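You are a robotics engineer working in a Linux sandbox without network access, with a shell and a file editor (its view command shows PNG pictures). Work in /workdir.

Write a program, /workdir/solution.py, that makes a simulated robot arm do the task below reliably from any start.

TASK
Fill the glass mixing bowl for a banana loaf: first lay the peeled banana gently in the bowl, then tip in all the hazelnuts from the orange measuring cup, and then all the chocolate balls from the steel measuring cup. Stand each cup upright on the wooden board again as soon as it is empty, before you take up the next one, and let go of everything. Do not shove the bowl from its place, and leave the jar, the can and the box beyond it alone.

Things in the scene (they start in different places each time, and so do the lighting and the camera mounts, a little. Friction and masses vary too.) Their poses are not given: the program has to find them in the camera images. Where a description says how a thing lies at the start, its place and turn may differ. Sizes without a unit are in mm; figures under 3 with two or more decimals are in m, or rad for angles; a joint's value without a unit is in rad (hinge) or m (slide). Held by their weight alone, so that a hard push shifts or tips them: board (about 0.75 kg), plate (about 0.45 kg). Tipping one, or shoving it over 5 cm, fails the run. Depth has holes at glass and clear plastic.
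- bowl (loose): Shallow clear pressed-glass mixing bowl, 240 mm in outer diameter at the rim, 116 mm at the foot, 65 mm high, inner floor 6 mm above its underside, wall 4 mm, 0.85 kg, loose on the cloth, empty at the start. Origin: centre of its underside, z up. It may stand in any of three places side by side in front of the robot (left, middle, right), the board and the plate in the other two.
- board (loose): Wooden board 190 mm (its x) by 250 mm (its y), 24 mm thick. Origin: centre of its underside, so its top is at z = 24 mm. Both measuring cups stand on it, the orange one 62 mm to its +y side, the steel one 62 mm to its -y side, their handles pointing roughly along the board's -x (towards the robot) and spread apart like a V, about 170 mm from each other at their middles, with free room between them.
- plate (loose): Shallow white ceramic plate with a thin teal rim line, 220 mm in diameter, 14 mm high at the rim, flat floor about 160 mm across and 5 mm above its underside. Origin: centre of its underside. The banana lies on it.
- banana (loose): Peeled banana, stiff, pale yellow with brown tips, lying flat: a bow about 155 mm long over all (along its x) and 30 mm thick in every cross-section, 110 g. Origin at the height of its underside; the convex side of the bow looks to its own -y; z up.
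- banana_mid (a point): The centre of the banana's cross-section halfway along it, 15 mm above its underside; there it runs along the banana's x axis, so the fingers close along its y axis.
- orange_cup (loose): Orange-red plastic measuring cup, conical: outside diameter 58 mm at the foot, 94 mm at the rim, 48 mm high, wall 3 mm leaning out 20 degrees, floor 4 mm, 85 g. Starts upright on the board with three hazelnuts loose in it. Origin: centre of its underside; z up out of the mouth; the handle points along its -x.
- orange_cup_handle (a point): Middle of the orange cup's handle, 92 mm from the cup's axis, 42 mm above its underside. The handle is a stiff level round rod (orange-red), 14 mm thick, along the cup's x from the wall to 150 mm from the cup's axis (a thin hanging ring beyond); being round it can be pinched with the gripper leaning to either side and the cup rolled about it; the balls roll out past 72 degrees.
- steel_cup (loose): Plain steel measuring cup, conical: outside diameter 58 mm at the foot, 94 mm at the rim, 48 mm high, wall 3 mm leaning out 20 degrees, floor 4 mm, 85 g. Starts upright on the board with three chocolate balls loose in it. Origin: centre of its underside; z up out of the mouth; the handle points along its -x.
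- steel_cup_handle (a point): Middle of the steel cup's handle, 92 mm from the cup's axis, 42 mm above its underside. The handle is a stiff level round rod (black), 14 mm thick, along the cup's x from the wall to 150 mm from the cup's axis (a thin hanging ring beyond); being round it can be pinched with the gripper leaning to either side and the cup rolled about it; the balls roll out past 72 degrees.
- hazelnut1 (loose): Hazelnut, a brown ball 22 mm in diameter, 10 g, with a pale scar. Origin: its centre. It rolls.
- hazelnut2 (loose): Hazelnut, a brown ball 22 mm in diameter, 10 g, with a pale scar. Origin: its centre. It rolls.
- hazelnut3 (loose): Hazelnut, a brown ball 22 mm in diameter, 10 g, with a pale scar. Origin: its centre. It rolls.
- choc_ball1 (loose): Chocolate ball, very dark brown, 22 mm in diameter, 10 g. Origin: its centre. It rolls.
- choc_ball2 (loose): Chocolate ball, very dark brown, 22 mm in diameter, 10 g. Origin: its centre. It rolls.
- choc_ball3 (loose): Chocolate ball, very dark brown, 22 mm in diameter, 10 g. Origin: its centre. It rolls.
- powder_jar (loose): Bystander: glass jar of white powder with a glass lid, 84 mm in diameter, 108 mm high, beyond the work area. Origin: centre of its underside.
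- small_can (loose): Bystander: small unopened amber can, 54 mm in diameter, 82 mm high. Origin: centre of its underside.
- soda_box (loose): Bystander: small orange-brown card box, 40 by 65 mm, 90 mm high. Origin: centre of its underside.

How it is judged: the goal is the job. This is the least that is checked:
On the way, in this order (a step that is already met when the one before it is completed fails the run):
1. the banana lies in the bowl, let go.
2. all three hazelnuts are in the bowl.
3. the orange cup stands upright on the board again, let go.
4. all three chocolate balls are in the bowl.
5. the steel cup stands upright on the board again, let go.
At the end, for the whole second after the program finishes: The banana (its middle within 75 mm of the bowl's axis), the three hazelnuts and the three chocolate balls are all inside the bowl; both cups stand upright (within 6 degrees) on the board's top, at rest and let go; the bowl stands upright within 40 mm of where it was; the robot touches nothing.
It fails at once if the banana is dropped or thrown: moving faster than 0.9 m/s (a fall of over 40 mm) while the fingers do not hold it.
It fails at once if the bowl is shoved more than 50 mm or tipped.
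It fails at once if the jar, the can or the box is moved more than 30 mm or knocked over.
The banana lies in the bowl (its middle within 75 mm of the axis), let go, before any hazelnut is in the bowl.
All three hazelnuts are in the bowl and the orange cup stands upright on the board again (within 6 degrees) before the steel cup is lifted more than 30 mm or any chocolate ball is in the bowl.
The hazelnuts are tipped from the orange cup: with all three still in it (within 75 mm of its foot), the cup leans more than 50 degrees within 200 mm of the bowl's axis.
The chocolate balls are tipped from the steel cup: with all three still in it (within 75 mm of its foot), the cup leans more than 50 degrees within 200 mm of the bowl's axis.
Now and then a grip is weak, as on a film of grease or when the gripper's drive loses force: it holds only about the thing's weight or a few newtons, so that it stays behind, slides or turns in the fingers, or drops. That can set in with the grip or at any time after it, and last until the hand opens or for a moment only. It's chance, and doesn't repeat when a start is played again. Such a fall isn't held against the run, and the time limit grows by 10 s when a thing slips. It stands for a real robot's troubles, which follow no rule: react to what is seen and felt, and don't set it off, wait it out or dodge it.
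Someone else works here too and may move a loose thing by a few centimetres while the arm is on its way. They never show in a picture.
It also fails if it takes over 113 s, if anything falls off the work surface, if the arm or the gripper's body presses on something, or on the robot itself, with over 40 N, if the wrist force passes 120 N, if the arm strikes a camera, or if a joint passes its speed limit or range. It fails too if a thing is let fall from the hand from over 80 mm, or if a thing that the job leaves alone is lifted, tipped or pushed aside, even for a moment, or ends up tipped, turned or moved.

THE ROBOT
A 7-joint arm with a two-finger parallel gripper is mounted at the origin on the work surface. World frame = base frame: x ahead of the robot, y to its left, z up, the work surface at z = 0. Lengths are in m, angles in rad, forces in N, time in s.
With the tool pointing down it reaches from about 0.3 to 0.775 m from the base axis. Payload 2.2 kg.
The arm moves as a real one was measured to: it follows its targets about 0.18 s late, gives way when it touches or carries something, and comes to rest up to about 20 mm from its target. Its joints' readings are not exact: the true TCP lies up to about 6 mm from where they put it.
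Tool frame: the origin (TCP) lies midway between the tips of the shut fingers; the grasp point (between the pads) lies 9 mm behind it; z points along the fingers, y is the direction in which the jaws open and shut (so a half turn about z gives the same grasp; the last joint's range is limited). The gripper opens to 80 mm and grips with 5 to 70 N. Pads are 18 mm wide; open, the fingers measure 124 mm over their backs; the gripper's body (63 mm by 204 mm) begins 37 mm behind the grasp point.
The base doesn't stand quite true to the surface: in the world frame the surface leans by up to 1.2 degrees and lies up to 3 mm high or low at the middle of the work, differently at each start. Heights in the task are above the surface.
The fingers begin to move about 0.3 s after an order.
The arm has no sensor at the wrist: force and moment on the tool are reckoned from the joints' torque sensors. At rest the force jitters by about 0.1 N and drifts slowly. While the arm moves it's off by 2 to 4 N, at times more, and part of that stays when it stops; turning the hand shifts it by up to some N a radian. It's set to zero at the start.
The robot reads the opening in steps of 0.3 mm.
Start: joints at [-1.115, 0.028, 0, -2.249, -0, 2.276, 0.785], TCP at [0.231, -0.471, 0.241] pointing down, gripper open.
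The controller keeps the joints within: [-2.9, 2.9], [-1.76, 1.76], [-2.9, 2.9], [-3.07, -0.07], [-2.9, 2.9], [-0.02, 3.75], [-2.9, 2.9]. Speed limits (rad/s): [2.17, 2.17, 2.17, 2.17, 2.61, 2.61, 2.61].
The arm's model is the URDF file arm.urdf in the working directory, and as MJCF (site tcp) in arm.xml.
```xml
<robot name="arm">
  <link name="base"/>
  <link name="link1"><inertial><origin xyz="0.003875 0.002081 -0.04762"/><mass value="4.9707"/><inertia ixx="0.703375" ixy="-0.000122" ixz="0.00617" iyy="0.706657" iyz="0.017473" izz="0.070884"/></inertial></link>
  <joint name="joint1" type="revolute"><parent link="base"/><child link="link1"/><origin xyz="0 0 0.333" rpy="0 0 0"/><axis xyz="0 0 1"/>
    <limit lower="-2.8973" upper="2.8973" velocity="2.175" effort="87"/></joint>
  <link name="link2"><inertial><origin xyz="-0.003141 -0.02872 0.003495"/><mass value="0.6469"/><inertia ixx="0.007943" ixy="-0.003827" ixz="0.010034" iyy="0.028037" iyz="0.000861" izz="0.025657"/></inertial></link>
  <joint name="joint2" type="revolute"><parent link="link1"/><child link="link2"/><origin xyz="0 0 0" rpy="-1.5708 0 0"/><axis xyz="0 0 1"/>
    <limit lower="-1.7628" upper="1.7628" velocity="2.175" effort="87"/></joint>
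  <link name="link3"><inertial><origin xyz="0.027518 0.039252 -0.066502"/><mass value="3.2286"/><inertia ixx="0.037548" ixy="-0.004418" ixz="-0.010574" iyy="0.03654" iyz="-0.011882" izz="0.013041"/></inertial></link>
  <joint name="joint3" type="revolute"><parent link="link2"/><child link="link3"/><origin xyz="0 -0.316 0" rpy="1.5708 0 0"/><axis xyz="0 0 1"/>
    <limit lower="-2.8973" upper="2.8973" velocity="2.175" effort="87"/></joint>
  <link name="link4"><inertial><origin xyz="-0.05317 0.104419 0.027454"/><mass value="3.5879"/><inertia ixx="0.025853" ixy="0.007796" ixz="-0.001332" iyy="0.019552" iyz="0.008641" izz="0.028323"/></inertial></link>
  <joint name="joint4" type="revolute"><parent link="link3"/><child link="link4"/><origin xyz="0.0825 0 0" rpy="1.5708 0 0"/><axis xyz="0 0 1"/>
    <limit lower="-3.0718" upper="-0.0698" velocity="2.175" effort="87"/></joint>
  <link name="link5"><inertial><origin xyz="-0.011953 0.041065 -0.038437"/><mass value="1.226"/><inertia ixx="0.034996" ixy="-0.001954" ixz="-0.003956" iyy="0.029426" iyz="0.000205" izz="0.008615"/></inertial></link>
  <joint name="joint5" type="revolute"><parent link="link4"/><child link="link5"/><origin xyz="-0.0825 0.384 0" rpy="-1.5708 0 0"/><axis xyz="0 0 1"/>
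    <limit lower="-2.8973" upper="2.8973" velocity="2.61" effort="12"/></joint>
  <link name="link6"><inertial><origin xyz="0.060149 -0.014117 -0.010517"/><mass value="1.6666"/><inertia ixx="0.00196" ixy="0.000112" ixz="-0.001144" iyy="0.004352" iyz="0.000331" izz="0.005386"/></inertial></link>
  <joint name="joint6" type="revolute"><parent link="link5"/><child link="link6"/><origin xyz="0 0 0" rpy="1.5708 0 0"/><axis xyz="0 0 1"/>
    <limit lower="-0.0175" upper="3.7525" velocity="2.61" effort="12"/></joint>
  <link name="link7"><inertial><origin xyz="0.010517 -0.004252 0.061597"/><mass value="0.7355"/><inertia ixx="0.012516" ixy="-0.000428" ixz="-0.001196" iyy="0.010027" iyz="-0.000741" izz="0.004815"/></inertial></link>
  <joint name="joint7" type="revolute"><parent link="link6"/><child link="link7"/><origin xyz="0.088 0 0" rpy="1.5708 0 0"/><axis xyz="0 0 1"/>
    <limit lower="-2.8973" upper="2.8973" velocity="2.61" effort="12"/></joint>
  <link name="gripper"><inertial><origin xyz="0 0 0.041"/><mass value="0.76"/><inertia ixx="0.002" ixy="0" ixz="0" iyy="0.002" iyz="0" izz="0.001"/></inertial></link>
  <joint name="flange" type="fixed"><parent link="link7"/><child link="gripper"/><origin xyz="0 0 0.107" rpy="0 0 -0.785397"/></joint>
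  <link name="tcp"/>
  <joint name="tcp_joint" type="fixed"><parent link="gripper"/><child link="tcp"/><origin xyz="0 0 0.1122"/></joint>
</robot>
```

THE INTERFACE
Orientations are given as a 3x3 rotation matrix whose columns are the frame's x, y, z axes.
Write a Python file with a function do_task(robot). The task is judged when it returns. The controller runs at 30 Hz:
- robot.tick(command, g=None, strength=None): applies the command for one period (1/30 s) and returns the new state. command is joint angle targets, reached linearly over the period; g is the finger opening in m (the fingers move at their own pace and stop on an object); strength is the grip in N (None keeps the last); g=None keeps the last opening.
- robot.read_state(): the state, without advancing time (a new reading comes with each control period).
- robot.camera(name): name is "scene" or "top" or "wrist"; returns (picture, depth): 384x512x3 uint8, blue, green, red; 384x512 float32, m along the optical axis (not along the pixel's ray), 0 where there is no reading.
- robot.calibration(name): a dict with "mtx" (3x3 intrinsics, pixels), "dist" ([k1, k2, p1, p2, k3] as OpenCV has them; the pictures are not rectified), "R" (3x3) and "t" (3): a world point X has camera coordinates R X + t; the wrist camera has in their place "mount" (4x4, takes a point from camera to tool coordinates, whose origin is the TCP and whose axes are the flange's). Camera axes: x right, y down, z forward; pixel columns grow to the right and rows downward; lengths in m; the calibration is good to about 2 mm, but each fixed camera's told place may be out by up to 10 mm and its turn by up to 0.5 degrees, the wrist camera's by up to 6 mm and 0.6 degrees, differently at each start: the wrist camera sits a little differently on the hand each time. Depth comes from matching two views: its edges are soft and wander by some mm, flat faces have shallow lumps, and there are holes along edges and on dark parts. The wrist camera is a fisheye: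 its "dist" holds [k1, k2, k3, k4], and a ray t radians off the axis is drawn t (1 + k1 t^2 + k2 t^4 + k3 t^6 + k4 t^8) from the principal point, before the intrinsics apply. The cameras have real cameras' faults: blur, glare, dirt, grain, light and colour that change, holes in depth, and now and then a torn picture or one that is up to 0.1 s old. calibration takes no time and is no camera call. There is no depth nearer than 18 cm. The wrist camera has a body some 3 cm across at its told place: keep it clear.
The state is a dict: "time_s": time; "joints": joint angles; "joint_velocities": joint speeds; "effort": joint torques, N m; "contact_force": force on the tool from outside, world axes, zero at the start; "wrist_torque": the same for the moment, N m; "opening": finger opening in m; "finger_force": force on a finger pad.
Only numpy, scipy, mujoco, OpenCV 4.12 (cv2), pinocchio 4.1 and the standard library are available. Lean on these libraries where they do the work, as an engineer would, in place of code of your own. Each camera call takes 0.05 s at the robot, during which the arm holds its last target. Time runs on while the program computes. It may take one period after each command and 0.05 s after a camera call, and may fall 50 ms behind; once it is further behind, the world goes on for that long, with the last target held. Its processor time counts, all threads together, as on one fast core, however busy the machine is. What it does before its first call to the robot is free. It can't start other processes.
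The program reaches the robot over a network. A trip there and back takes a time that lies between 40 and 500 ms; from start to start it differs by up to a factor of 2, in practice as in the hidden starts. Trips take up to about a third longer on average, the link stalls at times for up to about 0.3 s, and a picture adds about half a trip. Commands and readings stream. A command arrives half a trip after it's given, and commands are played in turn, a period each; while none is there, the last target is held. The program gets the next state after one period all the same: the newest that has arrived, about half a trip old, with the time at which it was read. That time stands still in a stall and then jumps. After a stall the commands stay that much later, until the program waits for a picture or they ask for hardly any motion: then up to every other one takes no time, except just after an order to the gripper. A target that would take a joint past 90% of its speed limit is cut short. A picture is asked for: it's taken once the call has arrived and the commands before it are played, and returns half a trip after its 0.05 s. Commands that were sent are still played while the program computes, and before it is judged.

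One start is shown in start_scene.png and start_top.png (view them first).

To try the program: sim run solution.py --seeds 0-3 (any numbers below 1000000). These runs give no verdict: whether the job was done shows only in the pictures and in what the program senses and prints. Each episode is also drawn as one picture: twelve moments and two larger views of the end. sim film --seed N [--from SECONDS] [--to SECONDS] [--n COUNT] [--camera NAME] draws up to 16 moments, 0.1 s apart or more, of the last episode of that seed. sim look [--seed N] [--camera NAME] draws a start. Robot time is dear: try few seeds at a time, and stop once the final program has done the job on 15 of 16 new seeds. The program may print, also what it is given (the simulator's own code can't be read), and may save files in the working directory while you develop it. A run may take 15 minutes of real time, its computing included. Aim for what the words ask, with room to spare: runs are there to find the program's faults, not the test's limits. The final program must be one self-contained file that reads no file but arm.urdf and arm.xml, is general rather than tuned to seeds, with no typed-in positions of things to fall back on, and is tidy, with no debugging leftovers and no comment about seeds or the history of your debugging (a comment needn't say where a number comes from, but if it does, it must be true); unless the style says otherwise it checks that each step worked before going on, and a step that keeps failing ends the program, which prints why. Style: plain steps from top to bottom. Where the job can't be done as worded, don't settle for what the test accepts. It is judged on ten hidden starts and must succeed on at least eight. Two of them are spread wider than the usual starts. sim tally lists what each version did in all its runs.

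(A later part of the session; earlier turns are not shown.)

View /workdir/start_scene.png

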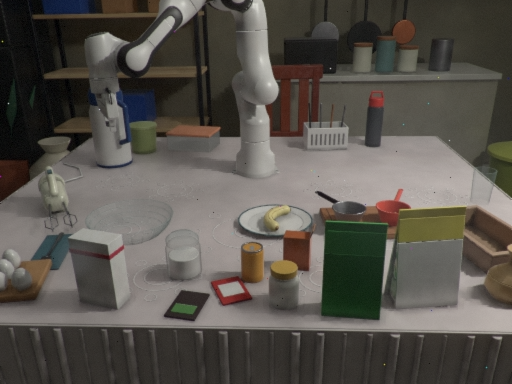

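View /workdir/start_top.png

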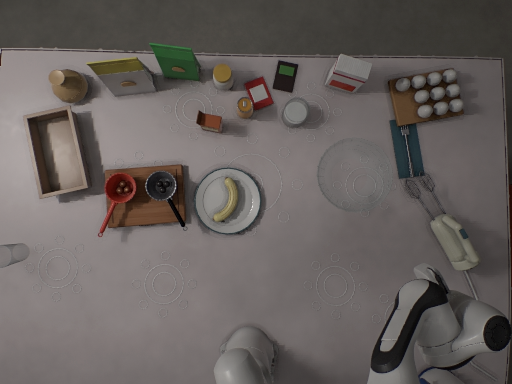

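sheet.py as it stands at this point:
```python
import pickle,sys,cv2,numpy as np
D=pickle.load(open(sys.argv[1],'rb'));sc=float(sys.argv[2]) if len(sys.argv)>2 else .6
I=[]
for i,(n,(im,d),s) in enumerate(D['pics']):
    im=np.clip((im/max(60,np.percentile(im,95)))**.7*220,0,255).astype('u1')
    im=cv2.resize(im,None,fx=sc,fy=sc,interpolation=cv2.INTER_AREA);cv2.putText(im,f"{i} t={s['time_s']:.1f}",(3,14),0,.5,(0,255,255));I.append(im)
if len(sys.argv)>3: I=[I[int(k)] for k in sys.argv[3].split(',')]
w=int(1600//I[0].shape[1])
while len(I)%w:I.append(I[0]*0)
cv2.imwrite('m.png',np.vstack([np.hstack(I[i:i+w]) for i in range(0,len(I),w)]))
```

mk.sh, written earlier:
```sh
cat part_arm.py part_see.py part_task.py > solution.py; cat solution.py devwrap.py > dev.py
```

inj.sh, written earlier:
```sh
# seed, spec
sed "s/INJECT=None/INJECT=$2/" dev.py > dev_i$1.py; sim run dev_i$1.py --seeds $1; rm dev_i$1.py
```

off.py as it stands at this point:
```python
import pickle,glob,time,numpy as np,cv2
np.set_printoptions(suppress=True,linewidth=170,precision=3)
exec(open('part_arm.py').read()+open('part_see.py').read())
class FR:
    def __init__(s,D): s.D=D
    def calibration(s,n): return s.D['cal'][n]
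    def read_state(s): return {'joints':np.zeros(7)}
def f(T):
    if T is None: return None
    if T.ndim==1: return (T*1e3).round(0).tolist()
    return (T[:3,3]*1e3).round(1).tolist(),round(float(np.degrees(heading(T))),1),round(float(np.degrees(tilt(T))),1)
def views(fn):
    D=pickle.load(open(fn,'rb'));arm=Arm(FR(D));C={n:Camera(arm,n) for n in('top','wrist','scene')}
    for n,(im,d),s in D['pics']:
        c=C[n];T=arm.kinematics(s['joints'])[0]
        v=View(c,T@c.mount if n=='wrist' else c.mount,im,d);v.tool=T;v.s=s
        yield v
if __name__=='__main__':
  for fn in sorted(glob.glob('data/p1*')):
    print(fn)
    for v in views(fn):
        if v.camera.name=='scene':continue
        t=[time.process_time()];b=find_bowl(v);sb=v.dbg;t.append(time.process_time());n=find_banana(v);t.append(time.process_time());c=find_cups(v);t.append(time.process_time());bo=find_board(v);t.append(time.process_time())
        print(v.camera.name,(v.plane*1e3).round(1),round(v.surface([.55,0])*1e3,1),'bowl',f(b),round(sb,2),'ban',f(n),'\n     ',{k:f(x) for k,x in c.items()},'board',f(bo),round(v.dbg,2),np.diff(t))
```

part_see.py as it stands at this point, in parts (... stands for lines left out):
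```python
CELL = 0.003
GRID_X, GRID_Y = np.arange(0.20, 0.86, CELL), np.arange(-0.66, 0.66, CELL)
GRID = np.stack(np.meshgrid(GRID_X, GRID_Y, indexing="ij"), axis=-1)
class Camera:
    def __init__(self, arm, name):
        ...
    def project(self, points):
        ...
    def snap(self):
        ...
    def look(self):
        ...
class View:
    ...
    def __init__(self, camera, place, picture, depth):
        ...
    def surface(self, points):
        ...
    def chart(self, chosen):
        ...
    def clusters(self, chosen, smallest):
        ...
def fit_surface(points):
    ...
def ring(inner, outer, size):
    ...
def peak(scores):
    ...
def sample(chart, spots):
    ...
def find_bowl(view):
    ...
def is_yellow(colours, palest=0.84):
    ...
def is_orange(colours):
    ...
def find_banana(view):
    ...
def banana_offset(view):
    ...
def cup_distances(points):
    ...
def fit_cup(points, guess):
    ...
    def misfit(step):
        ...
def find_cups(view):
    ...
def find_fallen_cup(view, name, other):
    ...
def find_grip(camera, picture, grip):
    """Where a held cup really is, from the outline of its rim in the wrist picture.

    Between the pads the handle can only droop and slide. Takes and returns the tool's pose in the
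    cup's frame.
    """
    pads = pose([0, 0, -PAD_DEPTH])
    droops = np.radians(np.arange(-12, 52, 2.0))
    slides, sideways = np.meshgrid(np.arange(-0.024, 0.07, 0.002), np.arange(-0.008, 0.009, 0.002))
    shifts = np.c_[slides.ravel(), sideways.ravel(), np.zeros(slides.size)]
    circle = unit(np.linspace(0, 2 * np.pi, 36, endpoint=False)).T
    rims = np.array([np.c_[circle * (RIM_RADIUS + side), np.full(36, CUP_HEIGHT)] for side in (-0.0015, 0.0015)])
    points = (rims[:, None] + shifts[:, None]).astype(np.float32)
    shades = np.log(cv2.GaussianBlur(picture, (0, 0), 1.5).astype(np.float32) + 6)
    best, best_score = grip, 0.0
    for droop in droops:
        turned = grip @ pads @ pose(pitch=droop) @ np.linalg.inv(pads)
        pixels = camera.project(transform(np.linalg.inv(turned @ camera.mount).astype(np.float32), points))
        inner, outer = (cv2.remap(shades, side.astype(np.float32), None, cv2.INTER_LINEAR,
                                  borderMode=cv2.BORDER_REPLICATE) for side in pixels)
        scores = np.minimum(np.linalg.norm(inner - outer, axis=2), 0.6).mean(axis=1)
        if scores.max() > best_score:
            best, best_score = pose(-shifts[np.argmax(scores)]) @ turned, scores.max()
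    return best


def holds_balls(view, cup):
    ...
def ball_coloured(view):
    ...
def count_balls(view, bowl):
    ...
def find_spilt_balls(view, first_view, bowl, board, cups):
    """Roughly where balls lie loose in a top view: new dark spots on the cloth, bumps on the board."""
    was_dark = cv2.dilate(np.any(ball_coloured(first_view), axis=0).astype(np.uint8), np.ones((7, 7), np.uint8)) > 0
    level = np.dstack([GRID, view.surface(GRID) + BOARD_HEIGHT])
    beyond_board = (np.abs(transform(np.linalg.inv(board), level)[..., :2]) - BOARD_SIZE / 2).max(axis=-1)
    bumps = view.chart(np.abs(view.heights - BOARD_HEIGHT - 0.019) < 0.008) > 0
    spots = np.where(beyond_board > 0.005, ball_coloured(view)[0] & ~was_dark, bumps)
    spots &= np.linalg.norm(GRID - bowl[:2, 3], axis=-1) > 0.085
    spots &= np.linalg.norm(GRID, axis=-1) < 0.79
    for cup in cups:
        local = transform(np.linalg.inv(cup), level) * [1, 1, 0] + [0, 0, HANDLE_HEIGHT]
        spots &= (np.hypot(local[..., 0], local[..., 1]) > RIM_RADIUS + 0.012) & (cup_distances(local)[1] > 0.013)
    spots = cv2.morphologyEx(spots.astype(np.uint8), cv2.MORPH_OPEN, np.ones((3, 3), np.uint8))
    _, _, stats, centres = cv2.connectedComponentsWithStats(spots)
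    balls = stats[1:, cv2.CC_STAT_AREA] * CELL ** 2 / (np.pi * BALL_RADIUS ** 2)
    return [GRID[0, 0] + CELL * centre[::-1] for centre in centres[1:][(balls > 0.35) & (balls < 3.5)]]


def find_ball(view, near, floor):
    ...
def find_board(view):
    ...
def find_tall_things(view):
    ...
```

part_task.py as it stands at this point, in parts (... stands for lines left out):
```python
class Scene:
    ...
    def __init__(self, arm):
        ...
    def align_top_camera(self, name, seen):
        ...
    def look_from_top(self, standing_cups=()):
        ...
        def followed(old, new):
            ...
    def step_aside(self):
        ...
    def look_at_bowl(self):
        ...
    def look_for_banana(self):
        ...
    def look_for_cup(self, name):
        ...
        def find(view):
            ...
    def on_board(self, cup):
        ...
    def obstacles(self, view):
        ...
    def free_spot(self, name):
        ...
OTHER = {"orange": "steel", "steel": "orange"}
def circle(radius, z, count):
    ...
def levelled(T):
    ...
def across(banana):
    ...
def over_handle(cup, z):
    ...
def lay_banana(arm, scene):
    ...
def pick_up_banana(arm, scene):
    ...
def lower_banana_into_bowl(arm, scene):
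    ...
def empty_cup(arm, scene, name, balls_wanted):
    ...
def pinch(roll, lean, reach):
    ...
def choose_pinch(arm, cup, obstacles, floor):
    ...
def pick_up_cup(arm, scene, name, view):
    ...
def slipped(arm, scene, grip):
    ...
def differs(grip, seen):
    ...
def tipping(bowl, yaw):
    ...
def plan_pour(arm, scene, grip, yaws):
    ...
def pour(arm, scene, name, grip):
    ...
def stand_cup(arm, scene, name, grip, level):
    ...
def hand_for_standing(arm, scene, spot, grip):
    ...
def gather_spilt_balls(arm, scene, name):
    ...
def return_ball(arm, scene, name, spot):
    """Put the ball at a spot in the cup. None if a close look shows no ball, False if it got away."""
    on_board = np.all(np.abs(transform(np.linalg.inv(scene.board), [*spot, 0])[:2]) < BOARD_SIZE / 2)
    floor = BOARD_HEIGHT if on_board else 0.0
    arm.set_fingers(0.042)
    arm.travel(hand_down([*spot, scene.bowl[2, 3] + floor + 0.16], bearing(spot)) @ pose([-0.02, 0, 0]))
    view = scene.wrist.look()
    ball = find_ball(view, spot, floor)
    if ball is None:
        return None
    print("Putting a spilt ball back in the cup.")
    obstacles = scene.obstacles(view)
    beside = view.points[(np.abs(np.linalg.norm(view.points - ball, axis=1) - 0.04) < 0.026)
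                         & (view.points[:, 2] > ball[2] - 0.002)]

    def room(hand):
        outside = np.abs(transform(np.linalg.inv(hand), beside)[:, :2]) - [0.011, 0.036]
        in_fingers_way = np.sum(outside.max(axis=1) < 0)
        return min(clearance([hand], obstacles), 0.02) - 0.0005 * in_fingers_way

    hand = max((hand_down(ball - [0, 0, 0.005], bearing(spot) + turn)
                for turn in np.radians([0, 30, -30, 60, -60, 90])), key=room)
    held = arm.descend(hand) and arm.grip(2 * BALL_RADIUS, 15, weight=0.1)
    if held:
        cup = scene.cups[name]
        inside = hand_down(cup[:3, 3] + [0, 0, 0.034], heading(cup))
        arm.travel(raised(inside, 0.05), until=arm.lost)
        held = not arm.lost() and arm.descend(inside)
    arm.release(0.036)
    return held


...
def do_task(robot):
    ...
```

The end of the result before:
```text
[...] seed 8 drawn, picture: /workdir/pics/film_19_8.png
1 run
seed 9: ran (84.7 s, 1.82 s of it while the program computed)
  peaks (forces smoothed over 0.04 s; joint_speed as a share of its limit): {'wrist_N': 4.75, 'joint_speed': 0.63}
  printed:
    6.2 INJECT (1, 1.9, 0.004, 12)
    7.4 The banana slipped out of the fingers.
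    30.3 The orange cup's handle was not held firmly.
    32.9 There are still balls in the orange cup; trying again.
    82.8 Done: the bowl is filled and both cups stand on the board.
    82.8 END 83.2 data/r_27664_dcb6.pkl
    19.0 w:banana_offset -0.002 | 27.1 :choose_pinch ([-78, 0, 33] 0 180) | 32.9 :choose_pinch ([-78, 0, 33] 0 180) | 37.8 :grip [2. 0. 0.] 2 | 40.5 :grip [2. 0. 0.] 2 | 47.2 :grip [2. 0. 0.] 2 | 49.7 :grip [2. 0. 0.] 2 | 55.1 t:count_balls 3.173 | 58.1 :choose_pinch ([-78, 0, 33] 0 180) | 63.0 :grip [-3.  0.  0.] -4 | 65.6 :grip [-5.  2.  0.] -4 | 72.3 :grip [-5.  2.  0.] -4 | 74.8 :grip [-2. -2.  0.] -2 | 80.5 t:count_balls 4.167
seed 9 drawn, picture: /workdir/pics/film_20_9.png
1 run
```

```bash
cd /workdir; python3 - <<'E'
import pickle,glob,numpy as np
for fn in ['data/r_27502_c355.pkl','data/r_27664_dcb6.pkl']:
    L=pickle.load(open(fn,'rb'))['log'];p=None;o=[]
    for l in L:
        s=l[2];c=(round(s['finger_force']/3),round(s['opening']*300))
        if c!=p and (s['finger_force']>0 or p and p[0]>0):o.append(f"{s['time_s']:.2f}:{s['finger_force']:.0f}N/{s['opening']*1e3:.1f}")
        p=c
    print(*o,'\n')
E
tail -32 data/r_27562_3ccd.txt; python3 sheet.py data/r_27562_3ccd.pkl 0.62; sim film --seed 8 --from 29.5 --to 41 --n 12
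```

View /workdir/m.png

```text
5.85:0N/44.3 5.88:0N/41.1 5.92:0N/37.6 5.95:0N/34.4 5.98:28N/31.2 6.01:29N/31.0 6.34:28N/30.7 6.72:29N/30.7 6.78:28N/30.7 8.58:29N/30.7 8.92:28N/30.7 12.37:29N/30.7 13.51:20N/30.7 13.81:0N/31.2 21.76:0N/19.2 21.80:0N/15.2 21.83:69N/12.8 25.16:5N/13.6 34.09:20N/13.3 34.37:0N/14.2 44.54:0N/19.2 44.58:0N/16.0 44.60:25N/13.6 44.65:69N/12.8 62.97:20N/13.3 63.27:0N/14.2 71.38:0N/25.1 71.41:0N/21.9 71.44:0N/18.4 71.47:0N/15.2 71.51:69N/12.8 74.58:39N/13.1 74.60:17N/13.3 74.78:70N/12.8 80.47:5N/13.9 81.87:20N/13.3 82.15:11N/13.6 82.19:0N/15.5 87.28:0N/21.1 87.31:0N/17.6 87.34:6N/14.4 87.38:69N/12.8 105.50:19N/13.3 105.54:20N/13.6 105.81:1N/14.2 

5.19:0N/36.8 5.22:0N/33.6 5.26:29N/31.5 6.72:0N/32.6 14.26:0N/49.4 14.29:0N/45.9 14.32:0N/43.5 14.34:0N/41.1 14.39:0N/36.0 14.43:0N/32.6 14.45:29N/31.5 22.78:20N/31.5 23.08:9N/31.8 23.12:0N/33.1 29.93:0N/24.3 29.97:0N/20.3 30.02:1N/15.2 30.06:68N/13.1 30.22:53N/12.8 30.27:12N/13.6 30.29:10N/13.6 30.53:20N/13.3 30.73:18N/13.3 30.83:0N/15.2 35.67:0N/29.4 35.70:0N/25.9 35.73:0N/23.5 35.76:0N/20.3 35.79:0N/16.8 35.83:65N/13.3 35.87:68N/12.8 35.96:67N/12.8 36.63:68N/12.8 43.36:67N/12.8 43.39:68N/12.8 52.17:67N/12.8 52.23:68N/12.8 52.50:21N/13.1 52.80:8N/13.6 52.83:0N/15.0 60.92:0N/23.5 60.98:0N/17.6 61.02:26N/13.6 61.06:69N/12.8 77.89:20N/13.3 78.18:1N/14.2 

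19.2 :choose_pinch ([-78, 0, 33] 0 180)
24.1 :grip [-4.  0.  0.] 0
24.1 :plan_pour -105
26.8 :grip [-3.  0.  0.] -4
26.8 t:bowl ([623, -357, 4] 0 0)
26.8 :plan_pour -105
>> INJECT (2, 7.2, 0.002, 12)
30.4 t:bowl ([623, -357, 5] 0 0)
30.4 t:board ([593, -99, 28] 2 0)
30.4 t:cups steel([621, -156, 33] 34 6) orange([646, -245, 28] -102 10)
>> The cup is slipping in the fingers.
30.9 :pour False
>> The orange cup slipped out of the fingers.
32.4 :stand_cup False
35.2 w:cups steel([623, -159, 30] 32 0) orange([639, -318, 20] -124 11)
35.2 w:fallen_cup ([640, -319, 20] -124 11)
35.2 w:board ([598, -96, 28] 2 0)
>> The orange cup does not stand on the board; picking it up again.
35.2 :choose_pinch ([-78, 0, 33] 0 180)
42.0 :grip [-1. -2.  0.] -4
46.5 :stand_cup True
48.0 w:cups orange([621, -35, 29] -32 2) steel([618, -161, 31] 33 0)
48.0 w:board ([593, -96, 29] 2 0)
48.0 w:holds_balls False
48.0 t:bowl ([623, -360, 5] 0 0)
48.0 t:count_balls 2.959
50.3 t:bowl ([623, -360, 4] 0 0)
50.3 t:board ([593, -96, 28] 2 0)
50.3 t:cups steel([622, -156, 32] 33 6) orange([623, -32, 29] -31 2)
50.3 t:spilt_balls [[0.221, 0.074]]
>> Stopped: the arm cannot reach [0.202 0.067 0.165].
>> END 50.9 data/r_27562_3ccd.pkl
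picture: /workdir/pics/part_0_8.png
```

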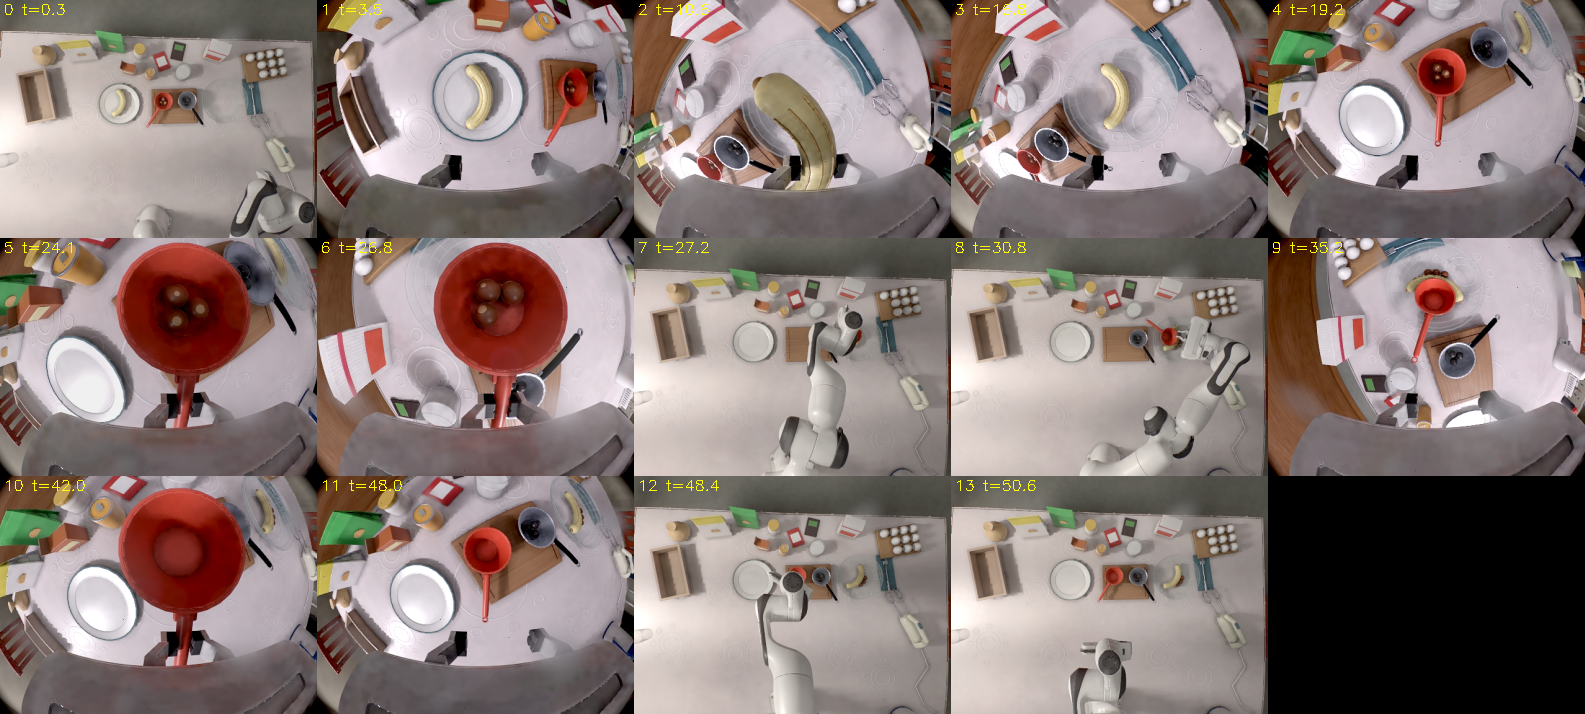

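```bash
cd /workdir; python3 - <<'E'
s=open('part_see.py').read()
a=s.index("    was_dark =");b=s.index("    level = np.dstack([GRID, view.surface(GRID) + BOARD_HEIGHT])")
s=s[:a]+'''    (dark, hidden), (was_dark, was_hidden) = ball_coloured(view), ball_coloured(first_view)
    doubtful = cv2.dilate(np.uint8(was_dark), np.ones((5, 5))) | cv2.dilate(np.uint8(hidden | was_hidden), np.ones((15, 15)))
'''+s[b:]
s=s.replace("ball_coloured(view)[0] & ~was_dark","dark & (doubtful == 0)").replace("    spots &= np.linalg.norm(GRID, axis=-1) < 0.79\n","    spots &= np.abs(np.linalg.norm(GRID, axis=-1) - 0.54) < 0.25\n")
s=s.replace("np.arange(-12, 52, 2.0)","np.arange(-12, 66, 2.0)")
open('part_see.py','w').write(s)
s=open('part_task.py').read()
s=s.replace('''    arm.set_fingers(0.042)
    arm.travel(hand_down([*spot, scene.bowl[2, 3] + floor + 0.16], bearing(spot)) @ pose([-0.02, 0, 0]))
''','''    over = hand_down([*spot, scene.bowl[2, 3] + floor + 0.17], bearing(spot))
    if not arm.can_reach(over) or clearance([over], scene.tall) < 0.02:
        return None
    arm.set_fingers(0.042)
    arm.travel(over)
''').replace("None if a close look shows no ball,","None if no ball is to be had there,")
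open('part_task.py','w').write(s)
E
sh mk.sh; sh inj.sh 10 "(2,3.4,0.002,12)" > o1 & sh inj.sh 11 "(3,5.7,0.002,12)" > o2 & sh inj.sh 12 "(2,12.3,0.002,12)" > o3 & wait; cat o1 o2 o3
```

```text
seed 10: ran (123.5 s, 2.92 s of it while the program computed)
  peaks (forces smoothed over 0.04 s; joint_speed as a share of its limit): {'wrist_N': 5.47, 'joint_speed': 0.65}
  printed:
    27.3 INJECT (2, 3.4, 0.002, 12)
    27.8 The cup is slipping in the fingers.
    28.4 The orange cup slipped out of the fingers.
    33.4 The orange cup does not stand on the board; picking it up again.
    35.3 The orange cup's handle was not held firmly.
    37.6 The orange cup does not stand on the board; picking it up again.
    54.3 There are still balls in the orange cup; trying again.
    60.7 The cup is slipping in the fingers.
    68.9 There are still balls in the orange cup; trying again.
    121.5 Done: the bowl is filled and both cups stand on the board.
    121.5 END 122.0 data/r_27930_7f0b.pkl
    11.8 w:banana_offset -0.003 | 21.4 :choose_pinch ([-78, 0, 33] 0 180) | 26.3 :grip [-2.  0.  0.] 0 | 33.4 :choose_pinch ([-78, 0, 33] 0 180) | 37.6 :choose_pinch ([-78, 2, 33] 0 168) | 44.1 :grip [ 0. -0.  0.] -14 | 57.3 :choose_pinch ([-78, 0, 33] 0 180) | 62.8 :grip [-1.  0.  0.] -6 | 68.9 :choose_pinch ([-78, 0, 33] 0 180) | 73.9 :grip [ 4. -2.  0.] 2 | 77.1 :grip [1. 0. 0.] -4 | 84.0 :grip [1. 0. 0.] -4 | 87.0 :grip [-2.  0.  0.] 0 | 92.8 t:count_balls 2.983 | 95.9 :choose_pinch ([-78, 0, 33] 0 180) | 100.9 :grip [-3. -2.  0.] -4 | 104.1 :grip [-3. -2.  0.] -4 | 111.0 :grip [-3. -2.  0.] -4 | 113.9 :grip [-3. -2.  0.] -4 | 119.7 t:count_balls 5.209
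seed 10 drawn, picture: /workdir/pics/film_21_10.png
1 run
seed 11: ran (113.23 s, 2.86 s of it while the program computed)
  peaks (forces smoothed over 0.04 s; joint_speed as a share of its limit): {'wrist_N': 5.57, 'joint_speed': 0.63}
  printed:
    7.6 The banana was not held; trying again.
    34.1 INJECT (3, 5.7, 0.002, 12)
    34.7 The cup is slipping in the fingers.
    35.3 The orange cup slipped out of the fingers.
    38.0 The orange cup does not stand on the board; picking it up again.
    54.0 There are still balls in the orange cup; trying again.
    111.3 Done: the bowl is filled and both cups stand on the board.
    111.3 END 111.8 data/r_27904_edc3.pkl
    15.8 w:banana_offset -0.001 | 25.1 :choose_pinch ([-78, 0, 33] 0 180) | 30.1 :grip [-0. -2.  0.] 2 | 33.5 :grip [-0. -2.  0.] 2 | 38.0 :choose_pinch ([-78, -5, 34] 0 147) | 45.6 :grip [1. 2. 0.] -3 | 56.5 :choose_pinch ([-78, 0, 33] 0 180) | 61.4 :grip [-0.  0.  0.] 2 | 64.7 :grip [-0.  0.  0.] 2 | 71.5 :grip [-0.  0.  0.] 2 | 74.6 :grip [-0.  0.  0.] 2 | 80.0 t:count_balls 0.900 | 85.0 :choose_pinch ([-78, 0, 33] 0 180) | 89.9 :grip [-7.  2.  0.] -4 | 93.2 :grip [-7.  2.  0.] -4 | 100.0 :grip [-8.  2.  0.] -2 | 103.0 :grip [-2.  0.  0.] 0 | 108.8 t:count_balls 0.000
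seed 11 drawn, picture: /workdir/pics/film_23_11.png
1 run
seed 12: ran (85.49 s, 2.15 s of it while the program computed)
  peaks (forces smoothed over 0.04 s; joint_speed as a share of its limit): {'wrist_N': 9.31, 'joint_speed': 0.64}
  printed:
    34.4 INJECT (2, 12.3, 0.002, 12)
    35.4 The orange cup slipped out of the fingers.
    40.0 The orange cup does not stand on the board; picking it up again.
    83.6 Done: the bowl is filled and both cups stand on the board.
    83.6 END 84.0 data/r_27864_a651.pkl
    9.8 w:banana_offset -0.001 | 18.5 :choose_pinch ([-78, 0, 33] 0 180) | 23.3 :grip [-1. -2.  0.] 4 | 26.8 :grip [-0. -4.  0.] 2 | 33.4 :grip [-0. -4.  0.] 2 | 40.0 :choose_pinch ([-110, 7, 36] 0 132) | 48.6 :grip [-0.  0.  0.] 0 | 55.1 t:count_balls 3.031 | 60.0 :choose_pinch ([-78, 0, 33] 0 180) | 64.8 :grip [-7.  4.  0.] -4 | 68.2 :grip [-5.  6.  0.] -4 | 74.8 :grip [-5.  4.  0.] -4 | 78.0 :grip [-4. -2.  0.] 0 | 83.6 t:count_balls 6.061
seed 12 drawn, picture: /workdir/pics/film_22_12.png
1 run
```

```bash
cd /workdir; python3 sheet.py data/r_27930_7f0b.pkl 0.62 5,6,7,8,9,10,11,12,13,14,15,16,17,18,31; cp m.png m0.png; python3 sheet.py data/r_27904_edc3.pkl 0.62; sed -n '/INJECT/,$p' data/r_27930_7f0b.txt | head -48;  sed -n '/INJECT/,$p' data/r_27904_edc3.txt;  sed -n '/INJECT/,$p' data/r_27864_a651.txt | head -20
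```

View /workdir/m0.png

View /workdir/m.png

```text
>> INJECT (2, 3.4, 0.002, 12)
>> The cup is slipping in the fingers.
27.8 :pour False
>> The orange cup slipped out of the fingers.
29.9 :stand_cup False
31.2 w:cups orange([541, -76, 9] -42 14)
31.2 w:fallen_cup ([543, -74, 11] -41 13)
33.4 w:cups steel([522, 41, 27] 29 1) orange([540, -78, 12] -42 12)
33.4 w:fallen_cup ([537, -74, 10] -41 14)
33.4 w:board ([503, 105, 26] 0 0)
>> The orange cup does not stand on the board; picking it up again.
33.4 :choose_pinch ([-78, 0, 33] 0 180)
>> The orange cup's handle was not held firmly.
37.6 w:cups steel([522, 73, 26] 23 0) orange([529, -83, 3] -13 1)
37.6 w:board ([503, 105, 25] 0 0)
>> The orange cup does not stand on the board; picking it up again.
37.6 :choose_pinch ([-78, 2, 33] 0 168)
44.1 :grip [ 0. -0.  0.] -14
50.5 :stand_cup True
52.4 w:cups orange([482, 178, 29] -32 1) steel([519, 75, 29] 23 1)
52.4 w:board ([500, 108, 28] 0 0)
52.4 w:holds_balls True
54.3 t:bowl ([560, -372, -3] 0 0)
54.3 t:board ([503, 102, 28] 0 0)
54.3 t:cups orange([485, 170, 33] -33 3) steel([523, 71, 30] 24 4)
54.3 t:spilt_balls []
>> There are still balls in the orange cup; trying again.
57.3 w:cups orange([482, 178, 30] -32 1) steel([519, 75, 29] 23 1)
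57.3 w:board ([500, 108, 28] 0 0)
57.3 :choose_pinch ([-78, 0, 33] 0 180)
>> The cup is slipping in the fingers.
60.7 :pour False
62.8 :grip [-1.  0.  0.] -6
67.4 :stand_cup True
68.9 w:cups orange([548, 184, 28] -31 1) steel([519, 75, 28] 23 1)
68.9 w:board ([500, 105, 27] 0 0)
68.9 w:holds_balls True
>> There are still balls in the orange cup; trying again.
68.9 :choose_pinch ([-78, 0, 33] 0 180)
73.9 :grip [ 4. -2.  0.] 2
73.9 :plan_pour -124
77.1 :grip [1. 0. 0.] -4
77.1 t:bowl ([560, -369, -3] 0 0)
77.1 :plan_pour -124
80.8 t:bowl ([560, -369, -4] 0 0)
80.8 t:board ([503, 102, 28] 0 0)
80.8 t:cups steel([523, 72, 29] 25 3)
84.0 :grip [1. 0. 0.] -4
>> INJECT (3, 5.7, 0.002, 12)
>> The cup is slipping in the fingers.
35.3 :pour False
>> The orange cup slipped out of the fingers.
36.7 :stand_cup False
38.0 w:cups orange([548, 329, 27] -43 47)
38.0 w:fallen_cup ([552, 334, 32] -42 58)
38.0 w:board None
>> The orange cup does not stand on the board; picking it up again.
38.0 :choose_pinch ([-78, -5, 34] 0 147)
45.6 :grip [1. 2. 0.] -3
50.2 :stand_cup True
52.4 w:cups orange([505, -217, 25] -37 2) steel([503, -337, 28] 20 2)
52.4 w:board ([485, -270, 25] -4 0)
52.4 w:holds_balls True
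54.0 t:bowl ([590, 288, -5] 0 0)
54.0 t:board ([497, -273, 23] -2 0)
54.0 t:cups orange([517, -219, 24] -36 3) steel([519, -335, 27] 22 3)
54.0 t:spilt_balls []
>> There are still balls in the orange cup; trying again.
56.5 w:cups orange([505, -217, 25] -37 2) steel([503, -337, 27] 20 2)
56.5 w:board ([485, -270, 25] -4 0)
56.5 :choose_pinch ([-78, 0, 33] 0 180)
61.4 :grip [-0.  0.  0.] 2
61.4 :plan_pour -34
64.7 :grip [-0.  0.  0.] 2
64.7 t:bowl ([590, 288, -4] 0 0)
64.7 :plan_pour -34
68.3 t:bowl ([590, 288, -5] 0 0)
68.3 t:board ([497, -273, 24] -4 0)
68.3 t:cups steel([519, -335, 24] 22 2)
71.5 :grip [-0.  0.  0.] 2
71.5 :pour True
74.6 :grip [-0.  0.  0.] 2
78.5 :stand_cup True
80.0 w:cups orange([522, -219, 25] -36 2) steel([502, -336, 27] 20 2)
80.0 w:board ([485, -270, 25] -4 0)
80.0 w:holds_balls False
80.0 t:bowl ([590, 288, -5] 0 0)
80.0 t:count_balls 0.900
82.1 t:bowl ([590, 288, -4] 0 0)
82.1 t:board ([497, -276, 24] -2 0)
82.1 t:cups orange([536, -216, 24] -35 5) steel([519, -336, 26] 22 4)
82.1 t:spilt_balls []
85.0 w:cups steel([508, -343, 24] 20 2) orange([527, -225, 21] -37 2)
85.0 w:board ([491, -282, 22] -4 0)
85.0 :choose_pinch ([-78, 0, 33] 0 180)
89.9 :grip [-7.  2.  0.] -4
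89.9 :plan_pour 101
93.2 :grip [-7.  2.  0.] -4
93.2 t:bowl ([590, 288, -5] 0 0)
93.2 :plan_pour 101
96.9 t:bowl ([590, 288, -5] 0 0)
96.9 t:board ([497, -273, 23] -2 0)
96.9 t:cups orange([534, -221, 25] -34 3)
100.0 :grip [-8.  2.  0.] -2
100.0 :pour True
103.0 :grip [-2.  0.  0.] 0
107.3 :stand_cup True
108.8 w:cups orange([527, -225, 21] -36 2) steel([521, -341, 24] 23 1)
108.8 w:board ([488, -282, 21] -4 0)
108.8 w:holds_balls False
108.8 t:bowl ([590, 288, -4] 0 0)
108.8 t:count_balls 0.000
111.3 t:bowl ([590, 288, -5] 0 0)
111.3 t:board ([497, -273, 23] -4 0)
111.3 t:cups orange([535, -217, 24] -35 5) steel([533, -332, 26] 27 3)
111.3 t:spilt_balls []
>> Done: the bowl is filled and both cups stand on the board.
>> END 111.8 data/r_27904_edc3.pkl
>> INJECT (2, 12.3, 0.002, 12)
>> The orange cup slipped out of the fingers.
36.9 :stand_cup False
38.2 w:cups steel([469, -377, 38] 33 2)
38.2 w:fallen_cup ([563, -3, 38] 42 64)
40.0 w:cups 
40.0 w:fallen_cup ([561, -1, 40] 42 64)
40.0 w:board None
>> The orange cup does not stand on the board; picking it up again.
40.0 :choose_pinch ([-110, 7, 36] 0 132)
48.6 :grip [-0.  0.  0.] 0
52.8 :stand_cup True
55.1 w:cups orange([482, -249, 34] -41 2) steel([471, -381, 36] 33 3)
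55.1 w:board ([446, -318, 33] -2 0)
55.1 w:holds_balls False
55.1 t:bowl ([572, 327, -1] 0 0)
55.1 t:count_balls 3.031
56.9 t:bowl ([572, 327, -2] 0 0)
56.9 t:board ([452, -318, 23] 0 0)
56.9 t:cups orange([488, -245, 24] -38 4) steel([475, -372, 25] 36 5)
```

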